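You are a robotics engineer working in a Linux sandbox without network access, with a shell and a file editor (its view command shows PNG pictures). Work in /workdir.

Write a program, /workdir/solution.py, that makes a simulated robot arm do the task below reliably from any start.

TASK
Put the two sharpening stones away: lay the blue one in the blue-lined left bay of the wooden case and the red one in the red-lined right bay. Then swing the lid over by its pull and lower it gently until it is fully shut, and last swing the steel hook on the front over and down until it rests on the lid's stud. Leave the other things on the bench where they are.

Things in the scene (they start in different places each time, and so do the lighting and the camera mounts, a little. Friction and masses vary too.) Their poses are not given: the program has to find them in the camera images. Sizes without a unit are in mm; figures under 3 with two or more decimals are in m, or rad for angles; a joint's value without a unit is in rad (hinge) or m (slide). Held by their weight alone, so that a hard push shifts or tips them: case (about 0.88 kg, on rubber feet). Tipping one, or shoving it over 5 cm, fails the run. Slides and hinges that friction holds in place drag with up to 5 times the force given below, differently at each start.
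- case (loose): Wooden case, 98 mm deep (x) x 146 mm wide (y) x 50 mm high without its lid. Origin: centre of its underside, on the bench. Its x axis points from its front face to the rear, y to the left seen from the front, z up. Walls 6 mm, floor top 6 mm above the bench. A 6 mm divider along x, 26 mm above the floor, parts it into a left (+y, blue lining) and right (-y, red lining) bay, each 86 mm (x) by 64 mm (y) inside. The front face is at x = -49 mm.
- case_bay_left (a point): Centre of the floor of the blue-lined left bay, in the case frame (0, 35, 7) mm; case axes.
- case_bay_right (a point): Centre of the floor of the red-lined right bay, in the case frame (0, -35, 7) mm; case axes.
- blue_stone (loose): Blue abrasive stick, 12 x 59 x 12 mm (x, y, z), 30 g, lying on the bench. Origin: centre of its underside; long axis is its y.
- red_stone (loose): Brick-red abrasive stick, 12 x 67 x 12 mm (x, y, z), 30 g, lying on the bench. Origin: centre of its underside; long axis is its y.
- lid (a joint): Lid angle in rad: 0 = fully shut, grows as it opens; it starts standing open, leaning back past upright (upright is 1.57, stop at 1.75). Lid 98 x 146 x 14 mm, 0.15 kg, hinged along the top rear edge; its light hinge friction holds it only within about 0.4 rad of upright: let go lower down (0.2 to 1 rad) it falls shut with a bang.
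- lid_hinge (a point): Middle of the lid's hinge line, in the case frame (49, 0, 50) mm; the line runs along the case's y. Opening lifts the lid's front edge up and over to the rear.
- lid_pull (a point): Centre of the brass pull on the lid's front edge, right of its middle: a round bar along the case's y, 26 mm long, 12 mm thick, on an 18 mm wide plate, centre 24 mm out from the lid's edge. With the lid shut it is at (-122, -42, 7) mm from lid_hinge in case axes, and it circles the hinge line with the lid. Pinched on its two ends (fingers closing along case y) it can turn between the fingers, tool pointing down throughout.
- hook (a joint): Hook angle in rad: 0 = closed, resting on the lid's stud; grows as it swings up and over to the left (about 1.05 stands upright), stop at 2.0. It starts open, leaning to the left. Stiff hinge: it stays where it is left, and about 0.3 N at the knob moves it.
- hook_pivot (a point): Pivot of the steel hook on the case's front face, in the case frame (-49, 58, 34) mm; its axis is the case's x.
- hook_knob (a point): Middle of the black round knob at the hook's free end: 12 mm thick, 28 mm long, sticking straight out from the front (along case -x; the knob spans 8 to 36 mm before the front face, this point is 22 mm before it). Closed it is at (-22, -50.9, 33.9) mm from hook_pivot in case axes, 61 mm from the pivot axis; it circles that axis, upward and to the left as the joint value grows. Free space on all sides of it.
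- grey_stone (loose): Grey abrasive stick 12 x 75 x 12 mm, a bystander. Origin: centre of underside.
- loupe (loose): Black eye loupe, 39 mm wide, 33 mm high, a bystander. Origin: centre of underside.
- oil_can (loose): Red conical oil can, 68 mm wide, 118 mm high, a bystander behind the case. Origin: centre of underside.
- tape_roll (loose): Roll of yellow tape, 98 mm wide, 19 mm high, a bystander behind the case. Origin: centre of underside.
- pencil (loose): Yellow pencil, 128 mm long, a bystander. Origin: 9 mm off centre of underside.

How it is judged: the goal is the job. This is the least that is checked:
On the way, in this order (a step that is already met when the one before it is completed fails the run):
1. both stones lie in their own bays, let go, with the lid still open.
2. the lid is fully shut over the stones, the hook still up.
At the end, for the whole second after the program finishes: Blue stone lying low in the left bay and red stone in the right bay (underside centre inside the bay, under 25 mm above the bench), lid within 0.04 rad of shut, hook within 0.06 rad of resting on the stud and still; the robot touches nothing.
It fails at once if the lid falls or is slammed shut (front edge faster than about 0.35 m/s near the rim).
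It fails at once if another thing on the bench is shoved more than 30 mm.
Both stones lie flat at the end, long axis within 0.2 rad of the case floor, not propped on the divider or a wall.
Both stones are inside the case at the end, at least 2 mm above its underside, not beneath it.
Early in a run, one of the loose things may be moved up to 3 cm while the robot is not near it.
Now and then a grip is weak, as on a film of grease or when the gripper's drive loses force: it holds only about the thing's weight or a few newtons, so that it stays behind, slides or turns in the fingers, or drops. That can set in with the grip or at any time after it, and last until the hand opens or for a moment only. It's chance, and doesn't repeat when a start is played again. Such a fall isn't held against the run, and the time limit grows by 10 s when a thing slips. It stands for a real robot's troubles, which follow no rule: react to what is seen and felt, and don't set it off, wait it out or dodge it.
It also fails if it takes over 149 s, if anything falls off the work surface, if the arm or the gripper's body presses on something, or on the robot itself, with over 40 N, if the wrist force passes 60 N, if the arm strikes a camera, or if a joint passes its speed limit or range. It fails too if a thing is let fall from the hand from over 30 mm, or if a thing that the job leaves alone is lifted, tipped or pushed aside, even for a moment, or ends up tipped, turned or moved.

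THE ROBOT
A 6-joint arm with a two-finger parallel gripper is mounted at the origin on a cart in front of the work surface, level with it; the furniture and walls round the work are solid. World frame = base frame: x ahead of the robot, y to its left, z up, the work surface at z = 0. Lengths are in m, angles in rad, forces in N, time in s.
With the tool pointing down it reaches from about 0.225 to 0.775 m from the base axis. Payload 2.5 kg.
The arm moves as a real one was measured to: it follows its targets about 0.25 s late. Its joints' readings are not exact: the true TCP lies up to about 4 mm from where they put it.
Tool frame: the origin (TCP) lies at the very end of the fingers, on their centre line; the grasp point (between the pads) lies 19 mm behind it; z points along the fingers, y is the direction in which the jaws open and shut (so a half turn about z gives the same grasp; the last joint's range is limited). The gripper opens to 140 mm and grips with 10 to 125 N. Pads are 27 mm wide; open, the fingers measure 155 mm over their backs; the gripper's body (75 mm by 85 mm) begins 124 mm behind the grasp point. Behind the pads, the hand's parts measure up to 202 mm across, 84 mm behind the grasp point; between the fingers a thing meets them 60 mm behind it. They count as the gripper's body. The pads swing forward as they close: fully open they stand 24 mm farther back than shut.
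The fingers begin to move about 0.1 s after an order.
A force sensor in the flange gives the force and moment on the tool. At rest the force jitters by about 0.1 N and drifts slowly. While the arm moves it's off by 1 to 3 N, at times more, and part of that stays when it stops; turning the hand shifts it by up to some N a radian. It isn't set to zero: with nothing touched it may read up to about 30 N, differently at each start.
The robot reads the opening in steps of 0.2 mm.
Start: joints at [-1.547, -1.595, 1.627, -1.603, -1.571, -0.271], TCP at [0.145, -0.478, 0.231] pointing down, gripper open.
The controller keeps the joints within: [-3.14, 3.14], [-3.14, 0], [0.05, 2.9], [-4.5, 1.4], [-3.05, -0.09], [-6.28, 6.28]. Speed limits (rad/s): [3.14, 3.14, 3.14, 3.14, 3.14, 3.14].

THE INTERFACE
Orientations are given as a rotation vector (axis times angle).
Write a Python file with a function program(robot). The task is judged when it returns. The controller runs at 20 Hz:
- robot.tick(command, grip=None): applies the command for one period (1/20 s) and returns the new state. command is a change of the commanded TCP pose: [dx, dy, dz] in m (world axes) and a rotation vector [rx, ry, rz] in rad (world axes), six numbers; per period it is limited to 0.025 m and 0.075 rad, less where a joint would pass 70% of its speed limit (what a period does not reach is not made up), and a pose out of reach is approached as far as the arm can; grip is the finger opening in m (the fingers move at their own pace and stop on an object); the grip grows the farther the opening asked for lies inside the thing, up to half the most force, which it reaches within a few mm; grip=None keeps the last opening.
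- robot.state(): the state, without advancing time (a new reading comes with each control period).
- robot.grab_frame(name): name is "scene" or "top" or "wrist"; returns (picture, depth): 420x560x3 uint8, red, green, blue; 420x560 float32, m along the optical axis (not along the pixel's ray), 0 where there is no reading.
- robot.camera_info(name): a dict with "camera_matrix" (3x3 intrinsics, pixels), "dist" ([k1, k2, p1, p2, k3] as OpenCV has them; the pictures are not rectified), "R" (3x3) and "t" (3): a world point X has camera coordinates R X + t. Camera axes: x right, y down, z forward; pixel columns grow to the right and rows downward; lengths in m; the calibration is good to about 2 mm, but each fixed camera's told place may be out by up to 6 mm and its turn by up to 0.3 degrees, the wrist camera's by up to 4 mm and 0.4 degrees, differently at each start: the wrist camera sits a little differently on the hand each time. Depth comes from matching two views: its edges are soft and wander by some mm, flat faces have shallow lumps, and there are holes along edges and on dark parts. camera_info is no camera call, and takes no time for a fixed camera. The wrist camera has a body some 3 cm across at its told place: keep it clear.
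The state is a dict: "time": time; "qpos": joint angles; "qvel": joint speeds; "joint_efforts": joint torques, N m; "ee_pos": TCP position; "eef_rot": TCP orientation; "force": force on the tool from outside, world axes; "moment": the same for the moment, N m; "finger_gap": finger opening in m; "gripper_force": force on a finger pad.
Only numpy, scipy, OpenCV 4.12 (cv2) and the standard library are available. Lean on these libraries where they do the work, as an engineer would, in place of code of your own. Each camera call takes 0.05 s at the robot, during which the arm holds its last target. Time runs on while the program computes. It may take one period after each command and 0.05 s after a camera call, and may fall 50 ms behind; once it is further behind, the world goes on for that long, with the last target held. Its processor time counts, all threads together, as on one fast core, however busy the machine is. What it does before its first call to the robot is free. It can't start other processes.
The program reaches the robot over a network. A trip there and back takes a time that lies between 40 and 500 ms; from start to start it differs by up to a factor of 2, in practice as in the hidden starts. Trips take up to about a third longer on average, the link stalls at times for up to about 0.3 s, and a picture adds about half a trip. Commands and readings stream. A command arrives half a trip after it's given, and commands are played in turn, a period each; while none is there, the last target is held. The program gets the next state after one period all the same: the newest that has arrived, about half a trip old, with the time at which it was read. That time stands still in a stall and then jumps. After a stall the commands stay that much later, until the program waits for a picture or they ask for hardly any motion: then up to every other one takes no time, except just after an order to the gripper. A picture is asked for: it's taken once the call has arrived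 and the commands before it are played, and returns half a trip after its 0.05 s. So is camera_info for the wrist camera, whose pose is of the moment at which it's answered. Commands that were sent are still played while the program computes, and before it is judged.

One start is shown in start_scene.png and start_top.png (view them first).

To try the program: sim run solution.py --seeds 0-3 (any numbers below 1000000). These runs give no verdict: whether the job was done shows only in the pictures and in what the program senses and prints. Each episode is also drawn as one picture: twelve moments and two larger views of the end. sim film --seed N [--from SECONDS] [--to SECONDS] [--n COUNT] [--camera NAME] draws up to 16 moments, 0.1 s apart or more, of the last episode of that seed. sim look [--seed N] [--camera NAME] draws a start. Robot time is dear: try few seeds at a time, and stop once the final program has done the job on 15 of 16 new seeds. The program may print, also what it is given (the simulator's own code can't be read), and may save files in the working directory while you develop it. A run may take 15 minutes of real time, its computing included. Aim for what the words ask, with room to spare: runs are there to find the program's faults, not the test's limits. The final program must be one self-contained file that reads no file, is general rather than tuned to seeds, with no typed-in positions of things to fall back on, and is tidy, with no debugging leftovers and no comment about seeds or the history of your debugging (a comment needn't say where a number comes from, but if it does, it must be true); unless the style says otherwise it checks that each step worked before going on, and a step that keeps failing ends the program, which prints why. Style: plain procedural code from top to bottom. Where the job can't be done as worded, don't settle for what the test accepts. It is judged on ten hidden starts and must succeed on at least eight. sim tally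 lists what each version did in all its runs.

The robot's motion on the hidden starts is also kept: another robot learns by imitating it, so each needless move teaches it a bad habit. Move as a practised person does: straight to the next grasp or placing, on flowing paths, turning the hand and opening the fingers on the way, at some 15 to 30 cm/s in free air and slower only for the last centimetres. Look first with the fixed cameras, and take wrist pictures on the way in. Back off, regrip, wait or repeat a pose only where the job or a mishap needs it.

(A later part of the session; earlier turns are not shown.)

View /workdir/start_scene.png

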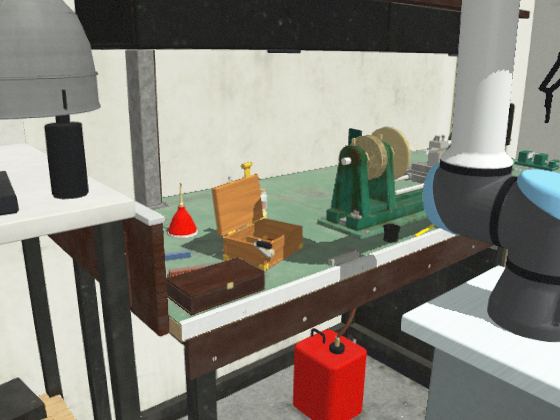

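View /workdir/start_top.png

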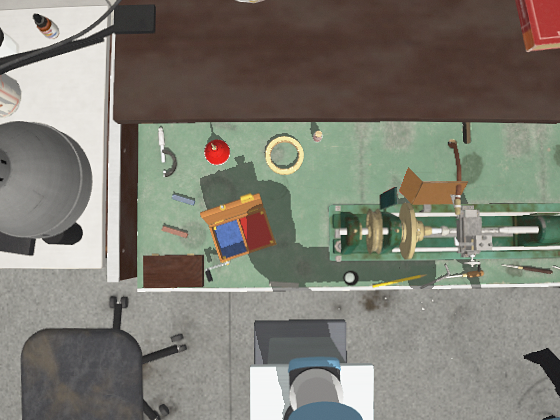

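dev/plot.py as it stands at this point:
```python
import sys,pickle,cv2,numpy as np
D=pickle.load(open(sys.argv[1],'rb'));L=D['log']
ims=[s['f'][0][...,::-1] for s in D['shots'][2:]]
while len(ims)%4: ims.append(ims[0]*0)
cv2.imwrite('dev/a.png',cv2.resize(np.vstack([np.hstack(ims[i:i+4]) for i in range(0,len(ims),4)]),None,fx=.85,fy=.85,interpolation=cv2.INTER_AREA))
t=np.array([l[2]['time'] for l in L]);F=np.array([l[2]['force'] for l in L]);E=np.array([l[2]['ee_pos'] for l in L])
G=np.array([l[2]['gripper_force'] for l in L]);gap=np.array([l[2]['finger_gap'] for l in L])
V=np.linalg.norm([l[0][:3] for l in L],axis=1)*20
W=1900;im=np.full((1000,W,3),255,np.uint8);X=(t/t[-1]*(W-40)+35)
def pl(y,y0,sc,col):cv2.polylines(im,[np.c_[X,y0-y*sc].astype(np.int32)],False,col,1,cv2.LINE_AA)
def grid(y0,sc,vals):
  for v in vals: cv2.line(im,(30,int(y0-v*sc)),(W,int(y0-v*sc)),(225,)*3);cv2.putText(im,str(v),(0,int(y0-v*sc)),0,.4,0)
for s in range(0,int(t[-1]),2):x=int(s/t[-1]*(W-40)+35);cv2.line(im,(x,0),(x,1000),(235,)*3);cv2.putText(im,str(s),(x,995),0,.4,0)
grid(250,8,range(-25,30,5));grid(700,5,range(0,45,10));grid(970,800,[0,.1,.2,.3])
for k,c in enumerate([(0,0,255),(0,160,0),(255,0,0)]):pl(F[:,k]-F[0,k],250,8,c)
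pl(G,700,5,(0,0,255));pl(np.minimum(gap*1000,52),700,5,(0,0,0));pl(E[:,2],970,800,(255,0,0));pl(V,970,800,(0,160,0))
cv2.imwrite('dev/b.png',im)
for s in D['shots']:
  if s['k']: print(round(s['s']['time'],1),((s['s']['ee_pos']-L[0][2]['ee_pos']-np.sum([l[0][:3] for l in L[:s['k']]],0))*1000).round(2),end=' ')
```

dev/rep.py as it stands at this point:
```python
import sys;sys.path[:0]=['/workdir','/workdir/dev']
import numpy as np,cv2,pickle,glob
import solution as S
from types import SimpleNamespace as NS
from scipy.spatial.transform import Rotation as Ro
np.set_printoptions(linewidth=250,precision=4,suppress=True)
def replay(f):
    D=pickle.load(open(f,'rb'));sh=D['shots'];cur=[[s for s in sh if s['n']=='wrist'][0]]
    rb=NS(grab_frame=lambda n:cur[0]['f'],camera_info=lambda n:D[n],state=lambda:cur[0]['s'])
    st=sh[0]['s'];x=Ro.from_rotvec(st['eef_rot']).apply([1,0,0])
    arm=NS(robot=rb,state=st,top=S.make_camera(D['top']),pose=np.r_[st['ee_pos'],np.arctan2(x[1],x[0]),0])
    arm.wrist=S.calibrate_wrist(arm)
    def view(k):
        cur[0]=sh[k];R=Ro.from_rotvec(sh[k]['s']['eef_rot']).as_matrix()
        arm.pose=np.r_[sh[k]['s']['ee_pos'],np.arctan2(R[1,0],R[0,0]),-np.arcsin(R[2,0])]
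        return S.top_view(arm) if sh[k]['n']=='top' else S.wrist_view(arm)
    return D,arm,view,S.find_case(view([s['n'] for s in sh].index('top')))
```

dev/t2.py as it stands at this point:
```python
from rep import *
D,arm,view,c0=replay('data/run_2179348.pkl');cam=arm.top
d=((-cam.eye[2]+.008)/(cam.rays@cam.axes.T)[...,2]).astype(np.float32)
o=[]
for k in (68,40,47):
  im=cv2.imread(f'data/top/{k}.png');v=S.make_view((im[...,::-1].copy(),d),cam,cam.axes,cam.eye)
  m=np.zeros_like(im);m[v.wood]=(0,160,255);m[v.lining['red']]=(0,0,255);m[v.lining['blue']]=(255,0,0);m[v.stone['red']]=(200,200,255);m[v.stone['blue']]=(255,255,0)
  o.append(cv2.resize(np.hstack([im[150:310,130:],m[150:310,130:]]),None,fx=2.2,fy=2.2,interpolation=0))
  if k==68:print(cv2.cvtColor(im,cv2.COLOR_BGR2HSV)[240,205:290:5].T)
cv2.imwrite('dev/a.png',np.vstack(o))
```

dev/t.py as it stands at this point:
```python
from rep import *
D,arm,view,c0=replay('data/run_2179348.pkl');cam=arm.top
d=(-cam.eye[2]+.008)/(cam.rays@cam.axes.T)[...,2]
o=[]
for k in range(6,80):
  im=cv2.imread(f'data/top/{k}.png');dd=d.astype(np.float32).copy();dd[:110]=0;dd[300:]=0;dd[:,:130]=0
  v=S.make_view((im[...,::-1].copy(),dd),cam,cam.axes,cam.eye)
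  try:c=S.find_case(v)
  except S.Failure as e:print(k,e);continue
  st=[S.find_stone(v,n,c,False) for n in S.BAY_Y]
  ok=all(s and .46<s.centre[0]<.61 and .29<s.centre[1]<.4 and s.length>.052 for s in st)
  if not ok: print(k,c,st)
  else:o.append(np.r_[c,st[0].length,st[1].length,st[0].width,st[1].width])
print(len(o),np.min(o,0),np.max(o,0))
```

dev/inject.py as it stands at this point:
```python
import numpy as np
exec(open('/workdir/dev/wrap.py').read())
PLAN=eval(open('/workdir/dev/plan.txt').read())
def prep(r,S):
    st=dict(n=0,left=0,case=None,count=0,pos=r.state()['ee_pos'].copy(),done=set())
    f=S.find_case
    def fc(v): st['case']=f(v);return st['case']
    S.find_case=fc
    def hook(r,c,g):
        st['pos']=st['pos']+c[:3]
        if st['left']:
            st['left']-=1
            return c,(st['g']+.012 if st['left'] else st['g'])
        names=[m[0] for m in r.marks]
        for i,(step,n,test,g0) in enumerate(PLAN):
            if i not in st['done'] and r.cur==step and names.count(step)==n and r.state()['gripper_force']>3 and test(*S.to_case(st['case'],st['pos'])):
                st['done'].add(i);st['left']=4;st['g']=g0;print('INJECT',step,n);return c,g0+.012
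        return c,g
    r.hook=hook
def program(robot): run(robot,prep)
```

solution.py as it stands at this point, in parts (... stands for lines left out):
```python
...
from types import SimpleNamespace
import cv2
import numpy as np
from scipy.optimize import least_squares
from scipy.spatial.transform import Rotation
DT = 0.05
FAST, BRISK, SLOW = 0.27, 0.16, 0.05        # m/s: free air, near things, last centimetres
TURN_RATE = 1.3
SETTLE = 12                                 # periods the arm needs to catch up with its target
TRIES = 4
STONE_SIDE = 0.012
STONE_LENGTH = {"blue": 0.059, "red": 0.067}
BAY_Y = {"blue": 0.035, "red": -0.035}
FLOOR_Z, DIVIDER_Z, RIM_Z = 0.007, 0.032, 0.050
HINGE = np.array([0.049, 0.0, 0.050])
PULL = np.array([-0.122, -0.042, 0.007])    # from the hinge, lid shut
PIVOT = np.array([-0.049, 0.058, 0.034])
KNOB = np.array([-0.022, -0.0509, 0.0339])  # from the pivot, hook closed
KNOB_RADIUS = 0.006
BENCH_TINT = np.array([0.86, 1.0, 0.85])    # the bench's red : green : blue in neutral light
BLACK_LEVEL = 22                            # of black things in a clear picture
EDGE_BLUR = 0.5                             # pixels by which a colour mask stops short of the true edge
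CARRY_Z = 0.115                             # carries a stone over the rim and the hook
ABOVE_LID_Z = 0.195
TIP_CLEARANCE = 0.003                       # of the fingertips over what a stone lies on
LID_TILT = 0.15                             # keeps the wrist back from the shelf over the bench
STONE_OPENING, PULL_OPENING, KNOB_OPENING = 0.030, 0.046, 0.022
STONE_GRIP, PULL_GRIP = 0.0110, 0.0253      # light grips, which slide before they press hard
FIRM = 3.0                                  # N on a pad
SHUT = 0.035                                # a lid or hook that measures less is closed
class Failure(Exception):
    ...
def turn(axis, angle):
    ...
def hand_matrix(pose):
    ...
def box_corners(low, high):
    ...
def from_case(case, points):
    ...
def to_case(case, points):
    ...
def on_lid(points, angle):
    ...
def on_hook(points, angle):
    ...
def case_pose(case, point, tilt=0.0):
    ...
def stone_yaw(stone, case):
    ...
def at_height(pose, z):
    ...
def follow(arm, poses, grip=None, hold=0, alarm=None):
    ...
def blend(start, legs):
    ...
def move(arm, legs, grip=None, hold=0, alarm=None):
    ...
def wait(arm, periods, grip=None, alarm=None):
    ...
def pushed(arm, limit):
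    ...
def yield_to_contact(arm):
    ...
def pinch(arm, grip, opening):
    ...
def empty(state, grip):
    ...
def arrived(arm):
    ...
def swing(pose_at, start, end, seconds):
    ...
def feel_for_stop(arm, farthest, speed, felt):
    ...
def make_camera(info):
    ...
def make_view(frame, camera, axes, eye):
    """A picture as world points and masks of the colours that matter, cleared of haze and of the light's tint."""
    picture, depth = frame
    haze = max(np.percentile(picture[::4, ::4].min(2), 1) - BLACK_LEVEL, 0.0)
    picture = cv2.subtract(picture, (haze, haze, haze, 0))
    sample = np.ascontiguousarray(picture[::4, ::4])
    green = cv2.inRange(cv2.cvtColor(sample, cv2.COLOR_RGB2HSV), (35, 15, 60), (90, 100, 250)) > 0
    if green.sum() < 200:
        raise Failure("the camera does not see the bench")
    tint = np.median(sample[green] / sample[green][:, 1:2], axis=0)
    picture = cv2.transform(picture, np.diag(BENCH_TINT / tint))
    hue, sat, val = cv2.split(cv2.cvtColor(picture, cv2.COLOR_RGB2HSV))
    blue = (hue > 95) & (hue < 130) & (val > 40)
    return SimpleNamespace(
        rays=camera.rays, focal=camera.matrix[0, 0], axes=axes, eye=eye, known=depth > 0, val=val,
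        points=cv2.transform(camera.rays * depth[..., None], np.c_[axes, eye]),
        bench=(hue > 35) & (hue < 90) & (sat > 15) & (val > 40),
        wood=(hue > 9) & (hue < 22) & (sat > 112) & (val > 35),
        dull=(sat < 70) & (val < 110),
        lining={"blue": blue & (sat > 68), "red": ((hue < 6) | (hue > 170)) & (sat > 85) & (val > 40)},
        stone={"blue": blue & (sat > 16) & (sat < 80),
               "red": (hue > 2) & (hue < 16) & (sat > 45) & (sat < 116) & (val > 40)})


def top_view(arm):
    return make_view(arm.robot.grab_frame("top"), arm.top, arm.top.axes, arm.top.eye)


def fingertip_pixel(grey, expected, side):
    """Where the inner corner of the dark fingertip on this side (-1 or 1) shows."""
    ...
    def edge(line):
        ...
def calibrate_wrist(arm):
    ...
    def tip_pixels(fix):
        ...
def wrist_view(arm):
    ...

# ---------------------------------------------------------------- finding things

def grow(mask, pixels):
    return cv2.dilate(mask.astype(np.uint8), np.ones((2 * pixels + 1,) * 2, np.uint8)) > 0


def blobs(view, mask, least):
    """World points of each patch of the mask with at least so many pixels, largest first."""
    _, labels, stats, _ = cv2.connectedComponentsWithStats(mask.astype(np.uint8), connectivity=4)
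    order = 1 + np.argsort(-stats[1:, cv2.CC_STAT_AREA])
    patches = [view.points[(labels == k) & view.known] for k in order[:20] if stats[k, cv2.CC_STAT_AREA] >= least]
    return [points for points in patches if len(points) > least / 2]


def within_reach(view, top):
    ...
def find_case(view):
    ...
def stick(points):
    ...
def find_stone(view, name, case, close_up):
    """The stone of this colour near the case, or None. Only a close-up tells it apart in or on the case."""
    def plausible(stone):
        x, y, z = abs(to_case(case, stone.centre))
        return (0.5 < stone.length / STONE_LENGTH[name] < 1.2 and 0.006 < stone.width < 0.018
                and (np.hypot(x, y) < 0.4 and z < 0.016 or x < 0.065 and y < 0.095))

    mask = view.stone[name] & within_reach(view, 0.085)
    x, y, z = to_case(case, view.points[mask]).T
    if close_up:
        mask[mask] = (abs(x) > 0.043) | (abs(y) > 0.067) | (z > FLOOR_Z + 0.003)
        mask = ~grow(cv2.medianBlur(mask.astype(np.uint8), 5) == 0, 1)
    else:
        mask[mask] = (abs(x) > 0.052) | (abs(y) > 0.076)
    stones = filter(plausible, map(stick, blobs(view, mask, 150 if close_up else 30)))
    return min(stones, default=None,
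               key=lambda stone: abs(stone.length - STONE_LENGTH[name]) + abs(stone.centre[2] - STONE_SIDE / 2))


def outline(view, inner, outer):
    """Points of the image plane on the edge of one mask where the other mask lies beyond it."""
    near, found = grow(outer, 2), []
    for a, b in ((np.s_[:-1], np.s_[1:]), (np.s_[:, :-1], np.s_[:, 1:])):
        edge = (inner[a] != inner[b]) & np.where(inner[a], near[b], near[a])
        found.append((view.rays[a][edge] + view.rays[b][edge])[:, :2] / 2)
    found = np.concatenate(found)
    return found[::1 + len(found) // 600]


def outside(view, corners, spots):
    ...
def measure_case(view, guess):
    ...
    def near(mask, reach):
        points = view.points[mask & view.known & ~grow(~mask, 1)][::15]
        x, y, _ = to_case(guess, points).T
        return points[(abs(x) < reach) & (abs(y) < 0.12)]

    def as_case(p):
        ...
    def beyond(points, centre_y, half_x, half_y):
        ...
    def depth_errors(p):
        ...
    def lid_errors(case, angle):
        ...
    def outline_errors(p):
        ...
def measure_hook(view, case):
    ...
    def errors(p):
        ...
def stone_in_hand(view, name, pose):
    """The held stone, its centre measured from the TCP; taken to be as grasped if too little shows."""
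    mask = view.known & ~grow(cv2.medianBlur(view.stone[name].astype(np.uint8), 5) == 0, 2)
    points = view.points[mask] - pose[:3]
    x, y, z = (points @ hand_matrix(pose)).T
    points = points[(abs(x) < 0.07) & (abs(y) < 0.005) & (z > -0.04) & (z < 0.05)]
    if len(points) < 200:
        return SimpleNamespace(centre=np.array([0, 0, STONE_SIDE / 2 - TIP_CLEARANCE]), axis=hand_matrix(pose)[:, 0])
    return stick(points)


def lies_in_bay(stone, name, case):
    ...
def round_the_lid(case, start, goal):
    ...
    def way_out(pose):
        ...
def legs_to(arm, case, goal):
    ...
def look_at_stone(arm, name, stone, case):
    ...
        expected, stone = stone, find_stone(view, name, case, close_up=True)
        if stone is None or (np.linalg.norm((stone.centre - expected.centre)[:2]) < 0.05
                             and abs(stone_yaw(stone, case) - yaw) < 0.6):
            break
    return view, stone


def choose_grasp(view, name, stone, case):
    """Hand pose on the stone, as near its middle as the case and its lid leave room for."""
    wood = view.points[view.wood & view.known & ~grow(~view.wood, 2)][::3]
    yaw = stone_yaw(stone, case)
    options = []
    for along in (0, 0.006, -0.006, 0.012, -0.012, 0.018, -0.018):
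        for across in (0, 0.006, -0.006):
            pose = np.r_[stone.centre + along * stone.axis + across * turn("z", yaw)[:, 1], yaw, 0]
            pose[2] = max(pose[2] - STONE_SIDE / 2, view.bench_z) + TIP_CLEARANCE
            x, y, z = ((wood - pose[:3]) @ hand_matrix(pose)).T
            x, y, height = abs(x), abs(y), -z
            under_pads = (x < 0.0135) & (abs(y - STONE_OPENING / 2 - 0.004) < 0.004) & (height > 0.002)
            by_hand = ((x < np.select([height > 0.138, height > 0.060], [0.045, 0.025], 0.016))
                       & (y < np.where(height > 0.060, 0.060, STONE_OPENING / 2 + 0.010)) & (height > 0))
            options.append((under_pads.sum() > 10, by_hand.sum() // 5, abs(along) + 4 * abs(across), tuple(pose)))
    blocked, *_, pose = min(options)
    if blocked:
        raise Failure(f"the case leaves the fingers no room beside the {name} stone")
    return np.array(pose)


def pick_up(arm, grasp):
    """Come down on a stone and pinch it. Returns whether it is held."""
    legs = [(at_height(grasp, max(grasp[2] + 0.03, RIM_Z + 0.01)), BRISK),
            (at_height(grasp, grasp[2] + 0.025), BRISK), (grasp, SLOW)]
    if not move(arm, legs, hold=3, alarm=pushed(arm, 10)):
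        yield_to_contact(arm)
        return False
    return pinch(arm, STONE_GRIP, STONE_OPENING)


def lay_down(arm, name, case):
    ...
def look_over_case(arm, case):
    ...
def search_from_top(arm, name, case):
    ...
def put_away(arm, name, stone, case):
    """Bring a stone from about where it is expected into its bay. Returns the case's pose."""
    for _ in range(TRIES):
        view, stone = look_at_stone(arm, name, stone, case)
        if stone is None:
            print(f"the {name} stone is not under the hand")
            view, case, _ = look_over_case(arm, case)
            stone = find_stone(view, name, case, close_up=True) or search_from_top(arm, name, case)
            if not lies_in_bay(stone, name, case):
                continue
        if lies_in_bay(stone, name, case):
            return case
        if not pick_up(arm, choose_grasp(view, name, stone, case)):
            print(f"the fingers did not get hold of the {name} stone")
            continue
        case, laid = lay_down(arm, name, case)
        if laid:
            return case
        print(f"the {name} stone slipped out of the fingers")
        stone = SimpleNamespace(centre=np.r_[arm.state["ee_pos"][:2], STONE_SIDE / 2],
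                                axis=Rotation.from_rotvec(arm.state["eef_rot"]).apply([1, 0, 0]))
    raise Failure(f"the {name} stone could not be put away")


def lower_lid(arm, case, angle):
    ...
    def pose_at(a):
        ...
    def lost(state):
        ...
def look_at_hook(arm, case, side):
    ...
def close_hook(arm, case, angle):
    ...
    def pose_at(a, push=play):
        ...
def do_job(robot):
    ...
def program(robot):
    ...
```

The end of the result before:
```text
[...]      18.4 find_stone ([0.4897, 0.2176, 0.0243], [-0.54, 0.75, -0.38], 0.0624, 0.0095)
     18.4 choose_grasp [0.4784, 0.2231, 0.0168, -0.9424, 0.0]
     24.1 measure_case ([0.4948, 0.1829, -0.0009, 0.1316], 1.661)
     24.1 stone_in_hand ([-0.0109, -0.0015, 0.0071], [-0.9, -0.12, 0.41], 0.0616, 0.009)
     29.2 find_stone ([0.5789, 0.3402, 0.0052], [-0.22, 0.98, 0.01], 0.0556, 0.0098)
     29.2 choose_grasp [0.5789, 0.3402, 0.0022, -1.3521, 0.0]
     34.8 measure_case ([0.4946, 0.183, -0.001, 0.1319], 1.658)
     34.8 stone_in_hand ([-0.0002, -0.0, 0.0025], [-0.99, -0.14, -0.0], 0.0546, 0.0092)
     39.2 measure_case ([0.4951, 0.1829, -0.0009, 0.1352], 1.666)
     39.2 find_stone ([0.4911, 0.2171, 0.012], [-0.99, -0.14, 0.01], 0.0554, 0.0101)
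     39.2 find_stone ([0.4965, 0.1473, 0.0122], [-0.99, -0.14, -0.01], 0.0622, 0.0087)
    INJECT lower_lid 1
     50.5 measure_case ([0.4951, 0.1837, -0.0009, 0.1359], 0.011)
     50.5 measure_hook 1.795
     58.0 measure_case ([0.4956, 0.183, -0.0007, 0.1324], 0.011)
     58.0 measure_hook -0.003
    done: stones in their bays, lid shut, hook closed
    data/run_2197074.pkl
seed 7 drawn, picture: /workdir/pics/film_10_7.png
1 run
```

```bash
cd /workdir; sim film --seed 7 --from 12 --to 27 --n 16 --camera wrist
python3 - <<'E'
s=open('solution.py').read()
a=s.index("    stones = filter(plausible");b=s.index("def outline(")
s=s[:a]+'''    stones = map(stick, blobs(view, mask, 150 if close_up else 30))
    return min(filter(plausible, stones), key=misfit, default=None)


'''+s[b:]
s=s.replace('''    mask = view.stone[name] & within_reach''','''    def misfit(stone):
        return (abs(stone.length - STONE_LENGTH[name]) + 2 * abs(stone.width - STONE_SIDE)
                + abs(stone.centre[2] - STONE_SIDE / 2))

    mask = view.stone[name] & within_reach''')
open('solution.py','w').write(s)
E
sed -i "s/st\['left'\]=4;/st['left']=4 if g0<.02 else 14;/" dev/inject.py
echo "[('lay_down',1,lambda x,y,z:y<0.13 and z>.09,.011),('lay_down',3,lambda x,y,z:y<0.12 and x<.03,.011),('lower_lid',1,lambda x,y,z:x<.06,.0253),('lower_lid',2,lambda x,y,z:z<.11,.0253)]" > dev/plan.txt; sim run dev/inject.py --seeds 8; ls -t pics | head -3
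```

```text
picture: /workdir/pics/part_0_7.png
seed 8: ran (19.65 s, 0.38 s of it while the program computed)
  peaks (forces smoothed over 0.04 s; joint_speed as a share of its limit): {'wrist_N': 7.97, 'joint_speed': 0.38}
  printed:
     1.9 find_stone ([0.5081, 0.3378, 0.008], [0.09, 0.99, 0.05], 0.0565, 0.0114)
     1.9 find_stone ([0.5688, 0.3402, 0.0074], [0.17, 0.98, -0.05], 0.0664, 0.0115)
     7.2 find_stone ([0.5259, 0.3424, 0.0041], [0.08, 1.0, 0.01], 0.0551, 0.0095)
     7.2 choose_grasp [0.5259, 0.3424, 0.0011, -1.6547, 0.0]
    INJECT lay_down 1
    the blue stone slipped out of the fingers
     13.1 find_stone None
    the blue stone is not under the hand
     15.9 measure_case ([0.4865, 0.1886, -0.0019, 0.3036], 1.68)
     15.9 find_stone None
     18.2 find_stone None
    stopped: the blue stone is nowhere to be seen
    data/run_2198182.pkl
seed 8 drawn, picture: /workdir/pics/film_11_8.png
1 run
film_11_8.png
part_0_7.png
film_10_7.png
```

```bash
cd /workdir; python3 dev/plot.py data/run_2198182.pkl
```

View /workdir/dev/a.png

View /workdir/pics/part_0_7.png

```text
7.2 [-0.03 -0.06  0.09] 13.1 [-0.01 -0.04  0.02] 15.9 [-0.    0.02 -0.  ] 18.2 [0.05 0.   0.01]
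```

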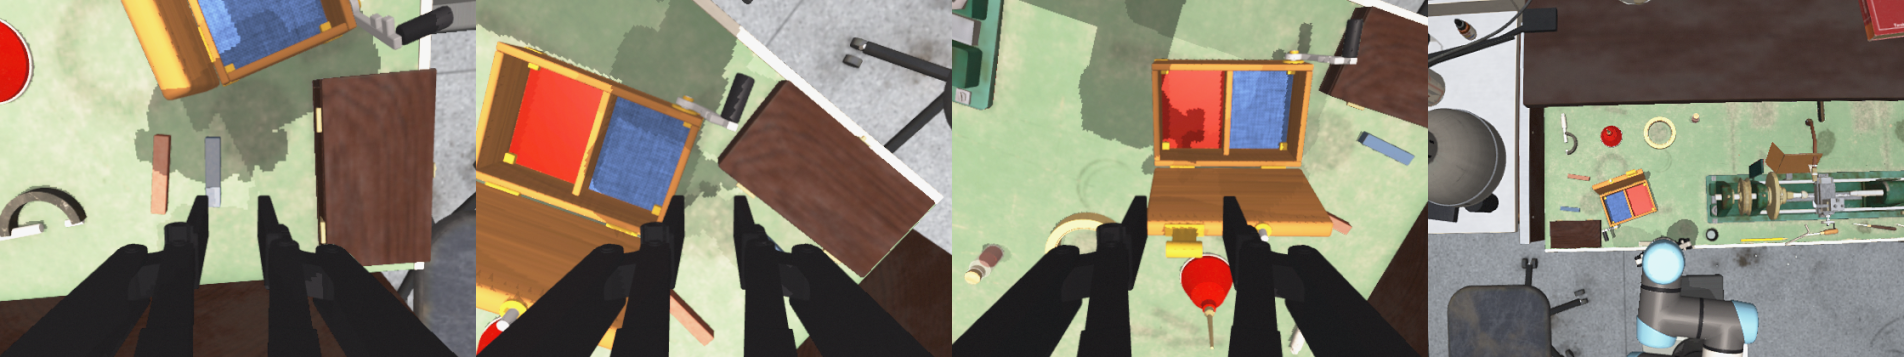

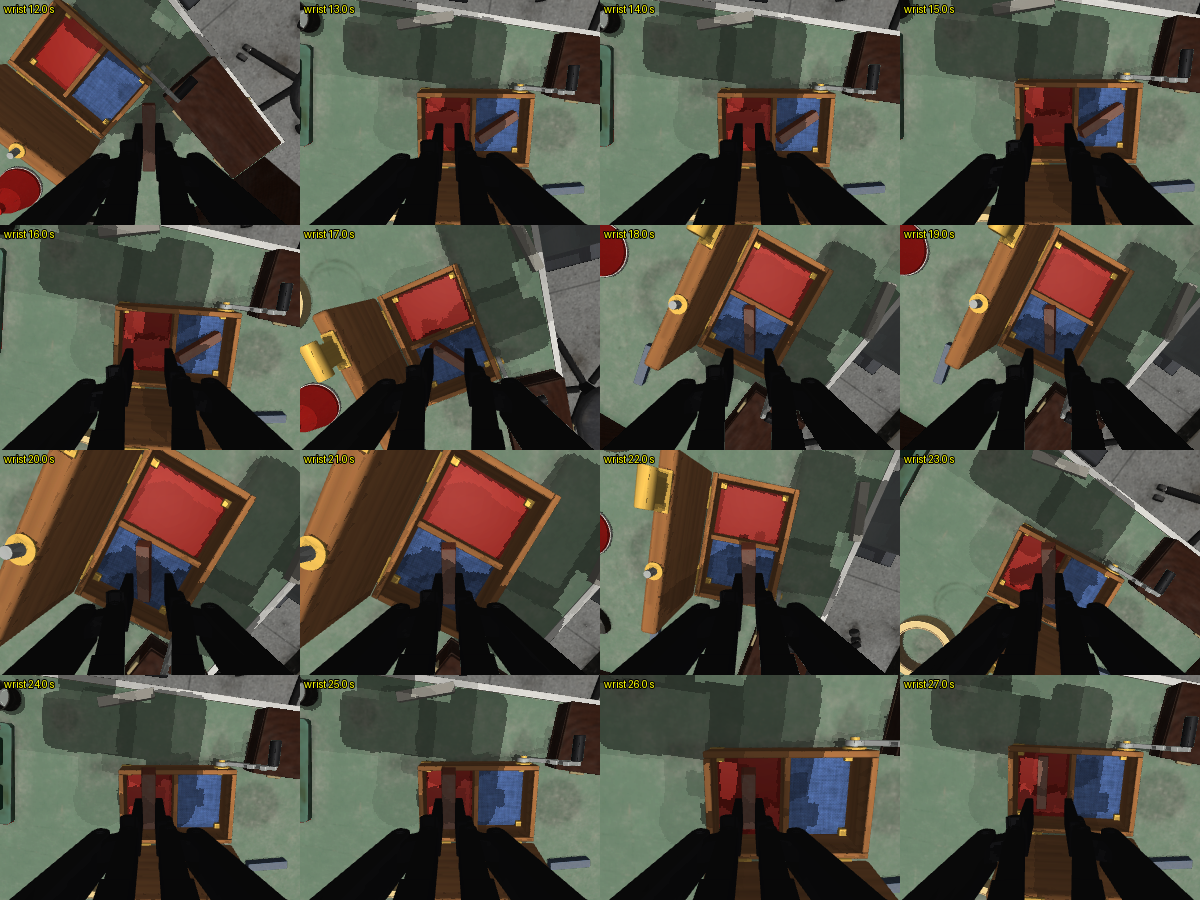

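```bash
cd /workdir; cat > dev/t2.py <<'E'
from rep import *
def hsv(p):
    hz=max(np.percentile(p[::4,::4].min(2),1)-22,0.);p=cv2.subtract(p,(hz,hz,hz,0))
    s=p[::4,::4].copy();g=cv2.inRange(cv2.cvtColor(s,cv2.COLOR_RGB2HSV),(35,15,60),(90,100,250))>0
    t=np.median(s[g]/s[g][:,1:2],0);return cv2.cvtColor(cv2.transform(p,np.diag(S.BENCH_TINT/t)),cv2.COLOR_RGB2HSV)
o=[]
def show(f,k,u,v,r=50):
    p=pickle.load(open(f'data/run_{f}.pkl','rb'))['shots'][k]['f'][0];h=hsv(p);print(f,k,np.median(h[v-2:v+3,u-2:u+3].reshape(-1,3),0))
    v=np.clip(v,r,420-r);u=np.clip(u,r,560-r);c=np.s_[v-r:v+r,u-r:u+r]
    o.append(cv2.resize(np.vstack([p[c][...,::-1],cv2.applyColorMap(h[c][...,1],cv2.COLORMAP_TURBO)]),(300,600),interpolation=0))
show(2198182,2,250,185);show(2198182,2,250,232);show(2198182,4,510,174);show(2198182,5,166,246,25);show(2197074,5,265,170);show(2197074,6,278,215)
cv2.imwrite('dev/a.png',np.hstack(o))
E
python3 dev/t2.py
```

View /workdir/dev/a.png

```text
2198182 2 [103.  41. 154.]
2198182 2 [103.  41. 215.]
2198182 4 [108.  98. 210.]
2198182 5 [108.  97. 186.]
2197074 5 [108.  95. 169.]
2197074 6 [  8.  84. 108.]
```

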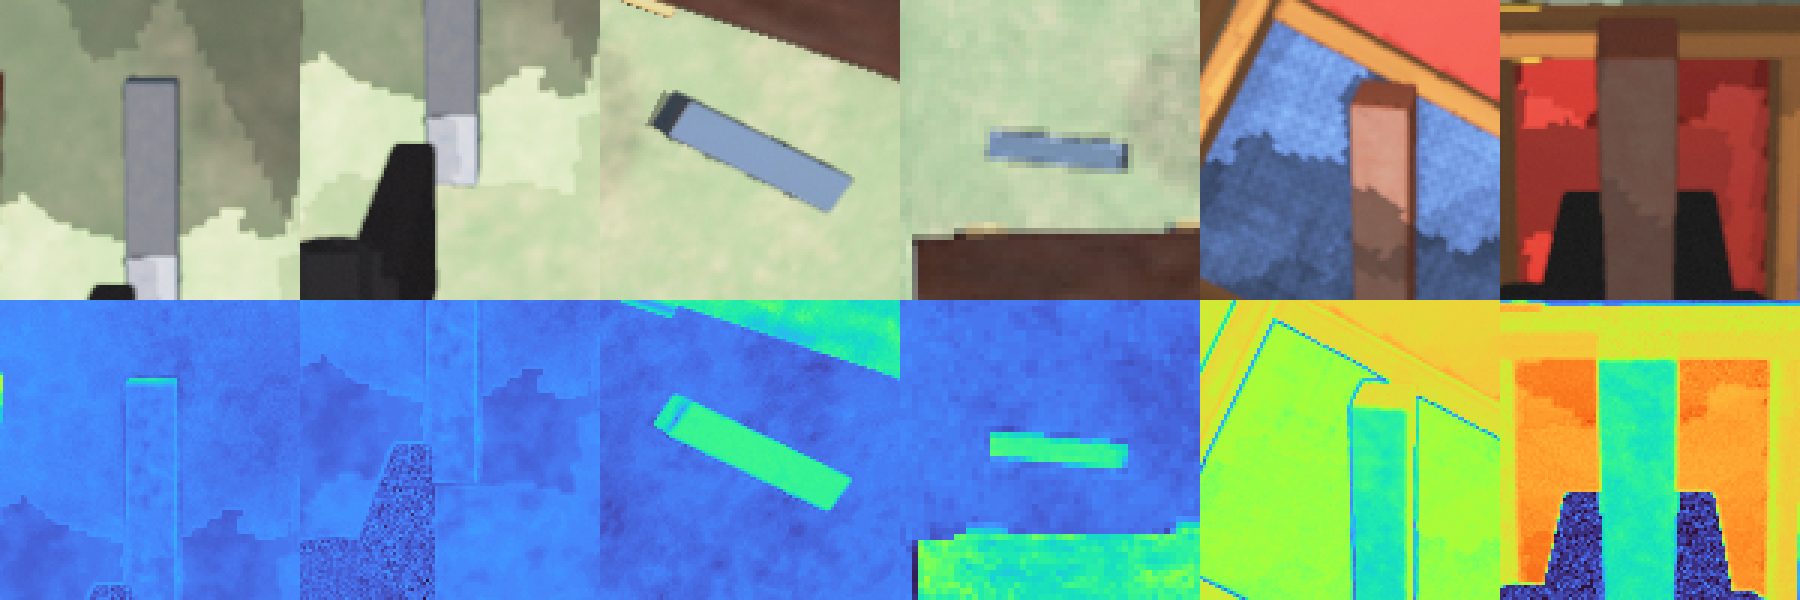

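```bash
cd /workdir; python3 - <<'E'
s=open('solution.py').read()
def rep(a,b):
    global s
    assert a in s,a
    s=s.replace(a,b)
a=s.index("    blue = (hue > 95)");b=s.index("def top_view")
s=s[:a]+'''    blue = (hue > 95) & (hue < 130) & (sat > 16) & (val > 40)
    pale_red = (hue > 2) & (hue < 16) & (sat > 45) & (sat < 116) & (val > 40)
    brick = (hue > 2) & (hue < 10) & (sat > 45) & (sat < 185) & (val > 40)
    return SimpleNamespace(
        rays=camera.rays, focal=camera.matrix[0, 0], axes=axes, eye=eye, known=depth > 0, val=val,
        points=cv2.transform(camera.rays * depth[..., None], np.c_[axes, eye]),
        bench=(hue > 35) & (hue < 90) & (sat > 15) & (val > 40),
        wood=(hue > 9) & (hue < 22) & (sat > 112) & (val > 35),
        dull=(sat < 70) & (val < 110),
        lining={"blue": blue & (sat > 68), "red": ((hue < 6) | (hue > 170)) & (sat > 85) & (val > 40)},
        stone_top={"blue": blue & (sat < 80), "red": pale_red},
        stone={"blue": blue, "red": pale_red | brick})


'''+s[b:]
a=s.index("    mask = view.stone[name] & within_reach");b=s.index("def outline(")
s=s[:a]+'''    # A stone's top face is paler than the rest, but one that has been dropped may lie on its side.
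    stones, low = [], within_reach(view, 0.085)
    for mask in (view.stone_top[name] & low, view.stone[name] & low):
        x, y, z = to_case(case, view.points[mask]).T
        if close_up:
            mask[mask] = (abs(x) > 0.049) | (abs(y) > 0.073) | (z > FLOOR_Z + 0.005)
            mask = shrink(mask, 1)
        else:
            mask[mask] = (abs(x) > 0.052) | (abs(y) > 0.076)
        stones += [stick(points) for points in blobs(view, mask, 150 if close_up else 30)]
    return min(filter(plausible, stones), key=misfit, default=None)


'''+s[b:]
rep('''def blobs(''','''def shrink(mask, pixels):
    """The mask without its specks, pinholes and rim."""
    return ~grow(cv2.medianBlur(mask.astype(np.uint8), 5) == 0, pixels)


def blobs(''')
rep('''    mask = view.known & ~grow(cv2.medianBlur(view.stone[name].astype(np.uint8), 5) == 0, 2)
    points = view.points[mask] - pose[:3]
    x, y, z = (points @ hand_matrix(pose)).T
    points = points[(abs(x) < 0.07) & (abs(y) < 0.005) & (z > -0.04) & (z < 0.05)]
''','''    mask = view.stone[name] & view.known & (abs(view.points[..., 2] - pose[2]) < 0.045)
    points = view.points[mask & shrink(mask, 2)] - pose[:3]
    x, y, _ = (points @ hand_matrix(pose)).T
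    points = points[(abs(x) < 0.06) & (abs(y) < 0.005)]
''')
rep("mask & view.known & ~grow(~mask, 1)","view.known & shrink(mask, 1)")
rep("view.wood & view.known & ~grow(~view.wood, 2)","view.known & shrink(view.wood, 2)")
open('solution.py','w').write(s)
E
cat > dev/reg.py <<'E'
from rep import *
import sys
st=lambda o: o and ((o.centre*1000).round(1).tolist(),round(float(o.axis[2]),2),round(float(o.length)*1000),round(float(o.width)*1000))
for f in sys.argv[1:]:
  D,arm,view,c=replay(f);print(f)
  for k,s in enumerate(D['shots']):
    if k==0:continue
    v=view(k);held=s['s']['gripper_force']>1
    if s['n']=='wrist' and abs(arm.pose[3]%(2*np.pi)-np.pi-c[3])<.1:
      c,l=S.measure_case(v,c)
      if l<.1:continue
    print(k,s['n'],'H' if held else ' ',[st(S.find_stone(v,n,c,s['n']=='wrist')) for n in S.BAY_Y], [st(S.stone_in_hand(v,n,arm.pose)) for n in S.BAY_Y if held and S.stone_in_hand(v,n,arm.pose).__dict__.get('length')])
E
python3 dev/reg.py data/run_*; python3 dev/t.py | cut -c1-60
```

```text
data/run_2179348.pkl
1 top   [([579.1, 358.1, 7.0], 0.02, 58, 11), ([512.2, 357.4, 7.1], -0.0, 67, 12)] []
2 wrist   [([585.0, 364.4, 4.5], 0.01, 46, 10), ([508.7, 356.1, 4.5], 0.0, 64, 10)] []
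3 wrist H [None, None] [([-1.2, -0.0, 2.8], -0.0, 64, 9)]
4 wrist   [([585.7, 369.9, 4.3], 0.01, 57, 10), None] []
5 wrist H [None, ([497.1, 107.7, 11.6], 0.0, 64, 11)] [([-1.1, -0.0, 3.2], -0.01, 56, 9)]
6 wrist   [([493.4, 178.9, 11.9], -0.0, 57, 11), ([498.3, 108.1, 12.1], -0.01, 64, 10)] []
data/run_2184606.pkl
1 top   [([570.7, 333.5, 2.5], 0.07, 57, 11), ([497.2, 347.2, 2.7], -0.03, 66, 11)] []
2 wrist   [([565.9, 306.7, 4.8], 0.0, 55, 11), ([502.1, 339.0, 5.0], 0.0, 63, 10)] []
3 wrist   [None, ([502.9, 336.9, 6.0], 0.01, 64, 10)] []
4 wrist   [([566.1, 309.4, 5.0], -0.0, 50, 11), ([502.1, 339.0, 5.2], -0.0, 64, 10)] []
5 wrist H [None, None] [([-0.4, -0.1, 2.4], -0.0, 64, 9)]
6 wrist   [([566.9, 306.6, 5.0], 0.0, 55, 10), None] []
7 wrist H [None, ([503.6, 152.7, 11.9], -0.0, 64, 11)] [([-17.5, -6.0, 2.2], 0.0, 56, 9)]
8 wrist   [([474.6, 216.1, 11.9], 0.0, 56, 11), ([504.2, 152.7, 12.1], -0.0, 64, 10)] []
data/run_2188393.pkl
1 top   [([498.2, 339.3, -0.3], -0.07, 59, 12), ([569.2, 361.0, 0.3], -0.02, 67, 11)] []
2 wrist   [([498.8, 337.9, 4.8], 0.01, 56, 10), ([568.8, 356.5, 4.9], 0.02, 60, 10)] []
3 wrist H [None, None] [([-0.9, -0.1, 2.8], -0.01, 56, 9)]
4 wrist   [None, ([569.7, 359.0, 4.6], 0.0, 63, 10)] []
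5 wrist H [([514.6, 197.6, 11.7], 0.0, 56, 11), None] [([-1.0, -0.1, 2.8], -0.0, 64, 9)]
6 wrist   [([514.5, 198.5, 11.7], 0.0, 56, 11), ([525.0, 129.1, 11.9], -0.01, 64, 10)] []
data/run_2188412.pkl
1 top   [([576.9, 324.9, 4.5], -0.01, 58, 11), ([498.4, 335.6, 1.9], -0.04, 66, 11)] []
2 wrist   [([557.0, 328.0, 4.7], 0.01, 56, 10), ([499.4, 339.1, 4.7], 0.0, 63, 10)] []
3 wrist H [([557.7, 326.5, 5.0], 0.03, 56, 11), None] [([-1.2, -0.3, 2.6], -0.0, 64, 9)]
4 wrist   [([558.1, 327.9, 4.5], 0.01, 55, 10), None] []
5 wrist H [None, ([487.3, 109.2, 11.6], -0.01, 64, 11)] [([-0.7, -0.3, 2.9], -0.01, 56, 9)]
6 wrist   [([472.0, 176.8, 11.5], -0.0, 58, 11), ([487.8, 109.0, 11.8], -0.01, 64, 10)] []
data/run_2188549.pkl
1 top   [([574.3, 345.6, 0.4], 0.01, 60, 11), ([500.5, 339.6, 1.4], 0.01, 66, 13)] []
2 wrist   [([570.3, 358.6, 3.4], 0.01, 56, 10), ([506.1, 337.7, 3.5], 0.0, 64, 10)] []
3 wrist H [([568.5, 347.3, 3.8], 0.07, 36, 11), None] [([-0.9, -0.0, 3.2], -0.0, 64, 9)]
4 wrist   [([570.7, 359.0, 3.5], -0.0, 57, 10), None] []
5 wrist   [([571.0, 358.9, 3.6], 0.01, 56, 10), None] []
6 wrist H [None, ([507.9, 124.8, 10.4], -0.0, 64, 11)] [([-0.5, 0.0, 2.8], -0.0, 57, 9)]
7 wrist   [([503.0, 194.5, 10.1], 0.0, 57, 10), ([508.6, 125.0, 10.2], 0.0, 65, 10)] []
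data/run_2197074.pkl
1 top   [([579.3, 341.2, 6.5], 0.07, 57, 11), ([502.2, 355.7, 6.8], -0.03, 67, 12)] []
2 wrist   [([577.4, 340.3, 5.0], -0.01, 55, 10), ([524.0, 361.8, 5.2], 0.01, 62, 10)] []
3 wrist   [([577.9, 338.6, 5.3], 0.03, 56, 11), ([489.6, 214.8, 24.9], -0.36, 66, 10)] []
4 wrist   [([577.3, 340.3, 5.0], 0.03, 54, 11), ([489.8, 214.9, 24.6], -0.36, 65, 11)] []
5 wrist   [([579.2, 339.8, 5.5], 0.0, 56, 11), ([490.6, 215.3, 25.4], -0.34, 66, 11)] []
6 wrist H [([578.3, 338.5, 5.3], 0.03, 56, 11), None] [([-13.5, -1.7, 8.5], 0.38, 66, 9)]
7 wrist   [([578.9, 340.2, 5.2], 0.01, 56, 10), None] []
8 wrist H [None, ([495.6, 147.4, 12.0], -0.0, 65, 11)] [([-0.6, -0.0, 2.5], -0.0, 56, 9)]
9 wrist   [([491.5, 217.4, 12.0], 0.01, 57, 11), ([496.2, 147.7, 12.2], -0.01, 63, 9)] []
data/run_2198182.pkl
1 top   [([508.1, 337.8, 8.0], 0.05, 56, 11), ([568.8, 340.1, 7.4], -0.05, 66, 11)] []
2 wrist   [([525.9, 342.2, 4.1], 0.02, 56, 9), ([568.2, 336.5, 3.7], -0.02, 56, 10)] []
3 wrist   [None, ([569.7, 345.7, 4.3], 0.02, 53, 10)] []
4 wrist   [([475.0, 368.0, 4.5], 0.01, 59, 9), None] []
5 top   [([472.2, 367.4, 8.4], 0.03, 57, 11), ([568.7, 340.1, 7.4], 0.01, 67, 11)] []
74 [0.4697 0.1331 0.     0.0588 0.055  0.0634 0.0102 0.0104]
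```

```bash
cd /workdir; python3 - <<'E'
s=open('solution.py').read()
a=s.index("def choose_grasp");b=s.index("def pick_up")
s=s[:a]+'''def obstacles(view, pose, stone):
    """Points of whatever stands on the bench round a stone, without the stone and the hand at pose."""
    to_tool = np.c_[hand_matrix(pose).T, -pose[:3] @ hand_matrix(pose)]
    x, y, z = cv2.split(cv2.transform(view.points, to_tool))
    hand = view.known & ~view.wood & (abs(x) < 0.05) & (abs(y) < 0.075) & (z < 0.01)
    height = view.points[..., 2].copy()
    smooth = cv2.morphologyEx(height, cv2.MORPH_GRADIENT, np.ones((3, 3))) < 0.008
    points = view.points[view.known & smooth & ~grow(hand, 6) & (height > view.bench_z + 0.006)][::3]
    offset = points - stone.centre
    along = np.clip(offset @ stone.axis, -stone.length / 2, stone.length / 2)
    distance = np.linalg.norm(offset - along[:, None] * stone.axis, axis=1)
    return points[(distance > STONE_SIDE) & (np.hypot(offset[:, 0], offset[:, 1]) < 0.1)]


def choose_grasp(view, hover, name, stone, case):
    """Hand pose on the stone, as near its middle as the things round it leave room for."""
    points = obstacles(view, hover, stone)
    yaw = stone_yaw(stone, case)
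    options = []
    for along in (0, 0.006, -0.006, 0.012, -0.012, 0.018, -0.018):
        for across in (0, 0.006, -0.006):
            pose = np.r_[stone.centre + along * stone.axis + across * turn("z", yaw)[:, 1], yaw, 0]
            pose[2] = max(pose[2] - STONE_SIDE / 2, view.bench_z) + TIP_CLEARANCE
            x, y, z = ((points - pose[:3]) @ hand_matrix(pose)).T
            x, y, height = abs(x[z < -0.003]), abs(y[z < -0.003]), -z[z < -0.003]
            under_pads = (x < 0.0135) & (abs(y - STONE_OPENING / 2 - 0.004) < 0.004)
            by_hand = ((x < np.select([height > 0.138, height > 0.060], [0.045, 0.025], 0.017))
                       & (y < np.where(height > 0.060, 0.060, STONE_OPENING / 2 + 0.012)))
            options.append((under_pads.sum() > 8, by_hand.sum() // 4, abs(along) + 4 * abs(across), tuple(pose)))
    blocked, *_, pose = min(options)
    if blocked:
        raise Failure(f"the fingers have no room beside the {name} stone")
    return np.array(pose)


'''+s[b:]
s=s.replace("choose_grasp(view, name, stone, case)):","choose_grasp(view, arm.pose, name, stone, case)):")
open('solution.py','w').write(s)
E
cat > dev/t2.py <<'E'
from rep import *
import time
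for f in sorted(glob.glob('data/run_*')):
  D,arm,view,c=replay(f)
  for i,m in enumerate(D['marks']):
    if m[0]!='choose_grasp':continue
    v=view(m[2]-1);n=[x for x in m[3] if isinstance(x,str)] or [x for mm in D['marks'][:i] if mm[0]=='put_away' for x in mm[3] if isinstance(x,str)][-1:]
    c=m[3][-1];s=S.find_stone(v,n[0],c,True);t=time.process_time();g=S.choose_grasp(v,arm.pose,n[0],s,c);t=time.process_time()-t
    p=S.obstacles(v,arm.pose,s);print(f[-11:],n,((g[:3]-s.centre)*1000).round(),len(p),'nearest %.0f'%(np.min(np.hypot(*(p-s.centre)[:,:2].T),initial=1)*1000),round(t,2))
E
OPENBLAS_NUM_THREADS=1 python3 dev/t2.py;  sim run dev/inject.py --seeds 8
```

```text
2179348.pkl ['red'] [ 0.  0. -3.] 3969 nearest 70 0.02
2179348.pkl ['blue'] [ 0.  0. -3.] 2771 nearest 57 0.02
2184606.pkl ['red'] [ 0.  0. -3.] 6285 nearest 61 0.03
2184606.pkl ['blue'] [ 1. 18. -3.] 1900 nearest 40 0.02
2188393.pkl ['blue'] [ 0.  0. -3.] 3865 nearest 59 0.02
2188393.pkl ['red'] [ 0.  0. -3.] 2460 nearest 74 0.02
2188412.pkl ['red'] [ 0.  0. -3.] 3730 nearest 53 0.02
2188412.pkl ['blue'] [ 0.  0. -3.] 40 nearest 96 0.01
2188549.pkl ['red'] [ 0.  0. -3.] 2999 nearest 53 0.01
2188549.pkl ['blue'] [ 0.  0. -3.] 1636 nearest 73 0.01
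2188549.pkl ['blue'] [ 0.  0. -3.] 2212 nearest 73 0.01
2197074.pkl ['red'] [ 0.  0. -3.] 4057 nearest 43 0.02
2197074.pkl ['red'] [-11.   6.  -7.] 15125 nearest 8 0.02
2197074.pkl ['blue'] [ 0.  0. -3.] 1162 nearest 70 0.01
2198182.pkl ['blue'] [ 0.  0. -3.] 3670 nearest 38 0.02
seed 8: ran (78.13 s, 1.09 s of it while the program computed)
  peaks (forces smoothed over 0.04 s; joint_speed as a share of its limit): {'wrist_N': 19.76, 'joint_speed': 0.38}
  printed:
     1.6 find_stone ([0.508, 0.3374, 0.0084], [0.1, 1.0, 0.02], 0.0573, 0.0114)
     1.6 find_stone ([0.5689, 0.3406, 0.0073], [0.17, 0.99, 0.01], 0.0655, 0.0113)
     7.1 find_stone ([0.5258, 0.3423, 0.0042], [0.08, 1.0, 0.01], 0.0558, 0.0098)
     7.1 choose_grasp [0.5258, 0.3423, 0.0012, -1.6461, 0.0]
    INJECT lay_down 1
    the blue stone slipped out of the fingers
     13.0 find_stone None
    the blue stone is not under the hand
     15.7 measure_case ([0.4864, 0.1886, -0.0019, 0.3024], 1.681)
     15.7 find_stone ([0.4801, 0.3684, 0.0045], [0.68, 0.74, 0.01], 0.0559, 0.0107)
     18.5 find_stone ([0.4786, 0.3702, 0.0044], [0.67, 0.74, -0.0], 0.056, 0.0098)
     18.5 choose_grasp [0.4786, 0.3702, 0.0014, -2.3077, 0.0]
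     23.5 measure_case ([0.4859, 0.1881, -0.0019, 0.3], 1.674)
     23.5 stone_in_hand ([-0.001, -0.0003, 0.0028], [-0.95, -0.3, -0.01], 0.056, 0.0094)
     28.1 find_stone ([0.5707, 0.3406, 0.0041], [0.17, 0.98, 0.0], 0.0641, 0.0099)
     28.2 choose_grasp [0.5707, 0.3406, 0.0011, -1.7447, 0.0]
    INJECT lay_down 3
    the red stone slipped out of the fingers
     34.3 find_stone None
    the red stone is not under the hand
     37.0 measure_case ([0.4865, 0.1886, -0.0019, 0.3033], 1.68)
     37.0 find_stone ([0.489, 0.335, 0.0045], [0.24, 0.97, 0.02], 0.0643, 0.0094)
     39.8 find_stone ([0.487, 0.333, 0.0045], [0.2, 0.98, 0.0], 0.0577, 0.0102)
     39.8 choose_grasp [0.487, 0.333, 0.0015, -1.7741, 0.0]
     45.0 measure_case ([0.4864, 0.1879, -0.0019, 0.299], 1.674)
     45.0 stone_in_hand ([0.0023, 0.0009, 0.0027], [-0.95, -0.3, -0.0], 0.0639, 0.0089)
     49.1 measure_case ([0.4867, 0.1887, -0.0016, 0.303], 1.679)
     49.1 find_stone ([0.4777, 0.2218, 0.0112], [-0.95, -0.3, -0.0], 0.0565, 0.0107)
     49.1 find_stone ([0.498, 0.155, 0.0115], [-0.95, -0.3, -0.01], 0.0645, 0.0097)
    INJECT lower_lid 1
    the pull slipped out of the fingers
     55.1 measure_case ([0.4866, 0.1889, -0.0018, 0.3042], 1.634)
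    INJECT lower_lid 2
    the pull slipped out of the fingers
     62.7 measure_case ([0.4866, 0.1889, -0.0019, 0.3045], 0.734)
     70.3 measure_case ([0.4861, 0.1885, -0.0017, 0.2992], 0.015)
     70.3 measure_hook 1.497
     76.5 measure_case ([0.4865, 0.1885, -0.0016, 0.2998], 0.014)
     76.5 measure_hook -0.011
    done: stones in their bays, lid shut, hook closed
    data/run_2201704.pkl
seed 8 drawn, picture: /workdir/pics/film_12_8.png
1 run
```

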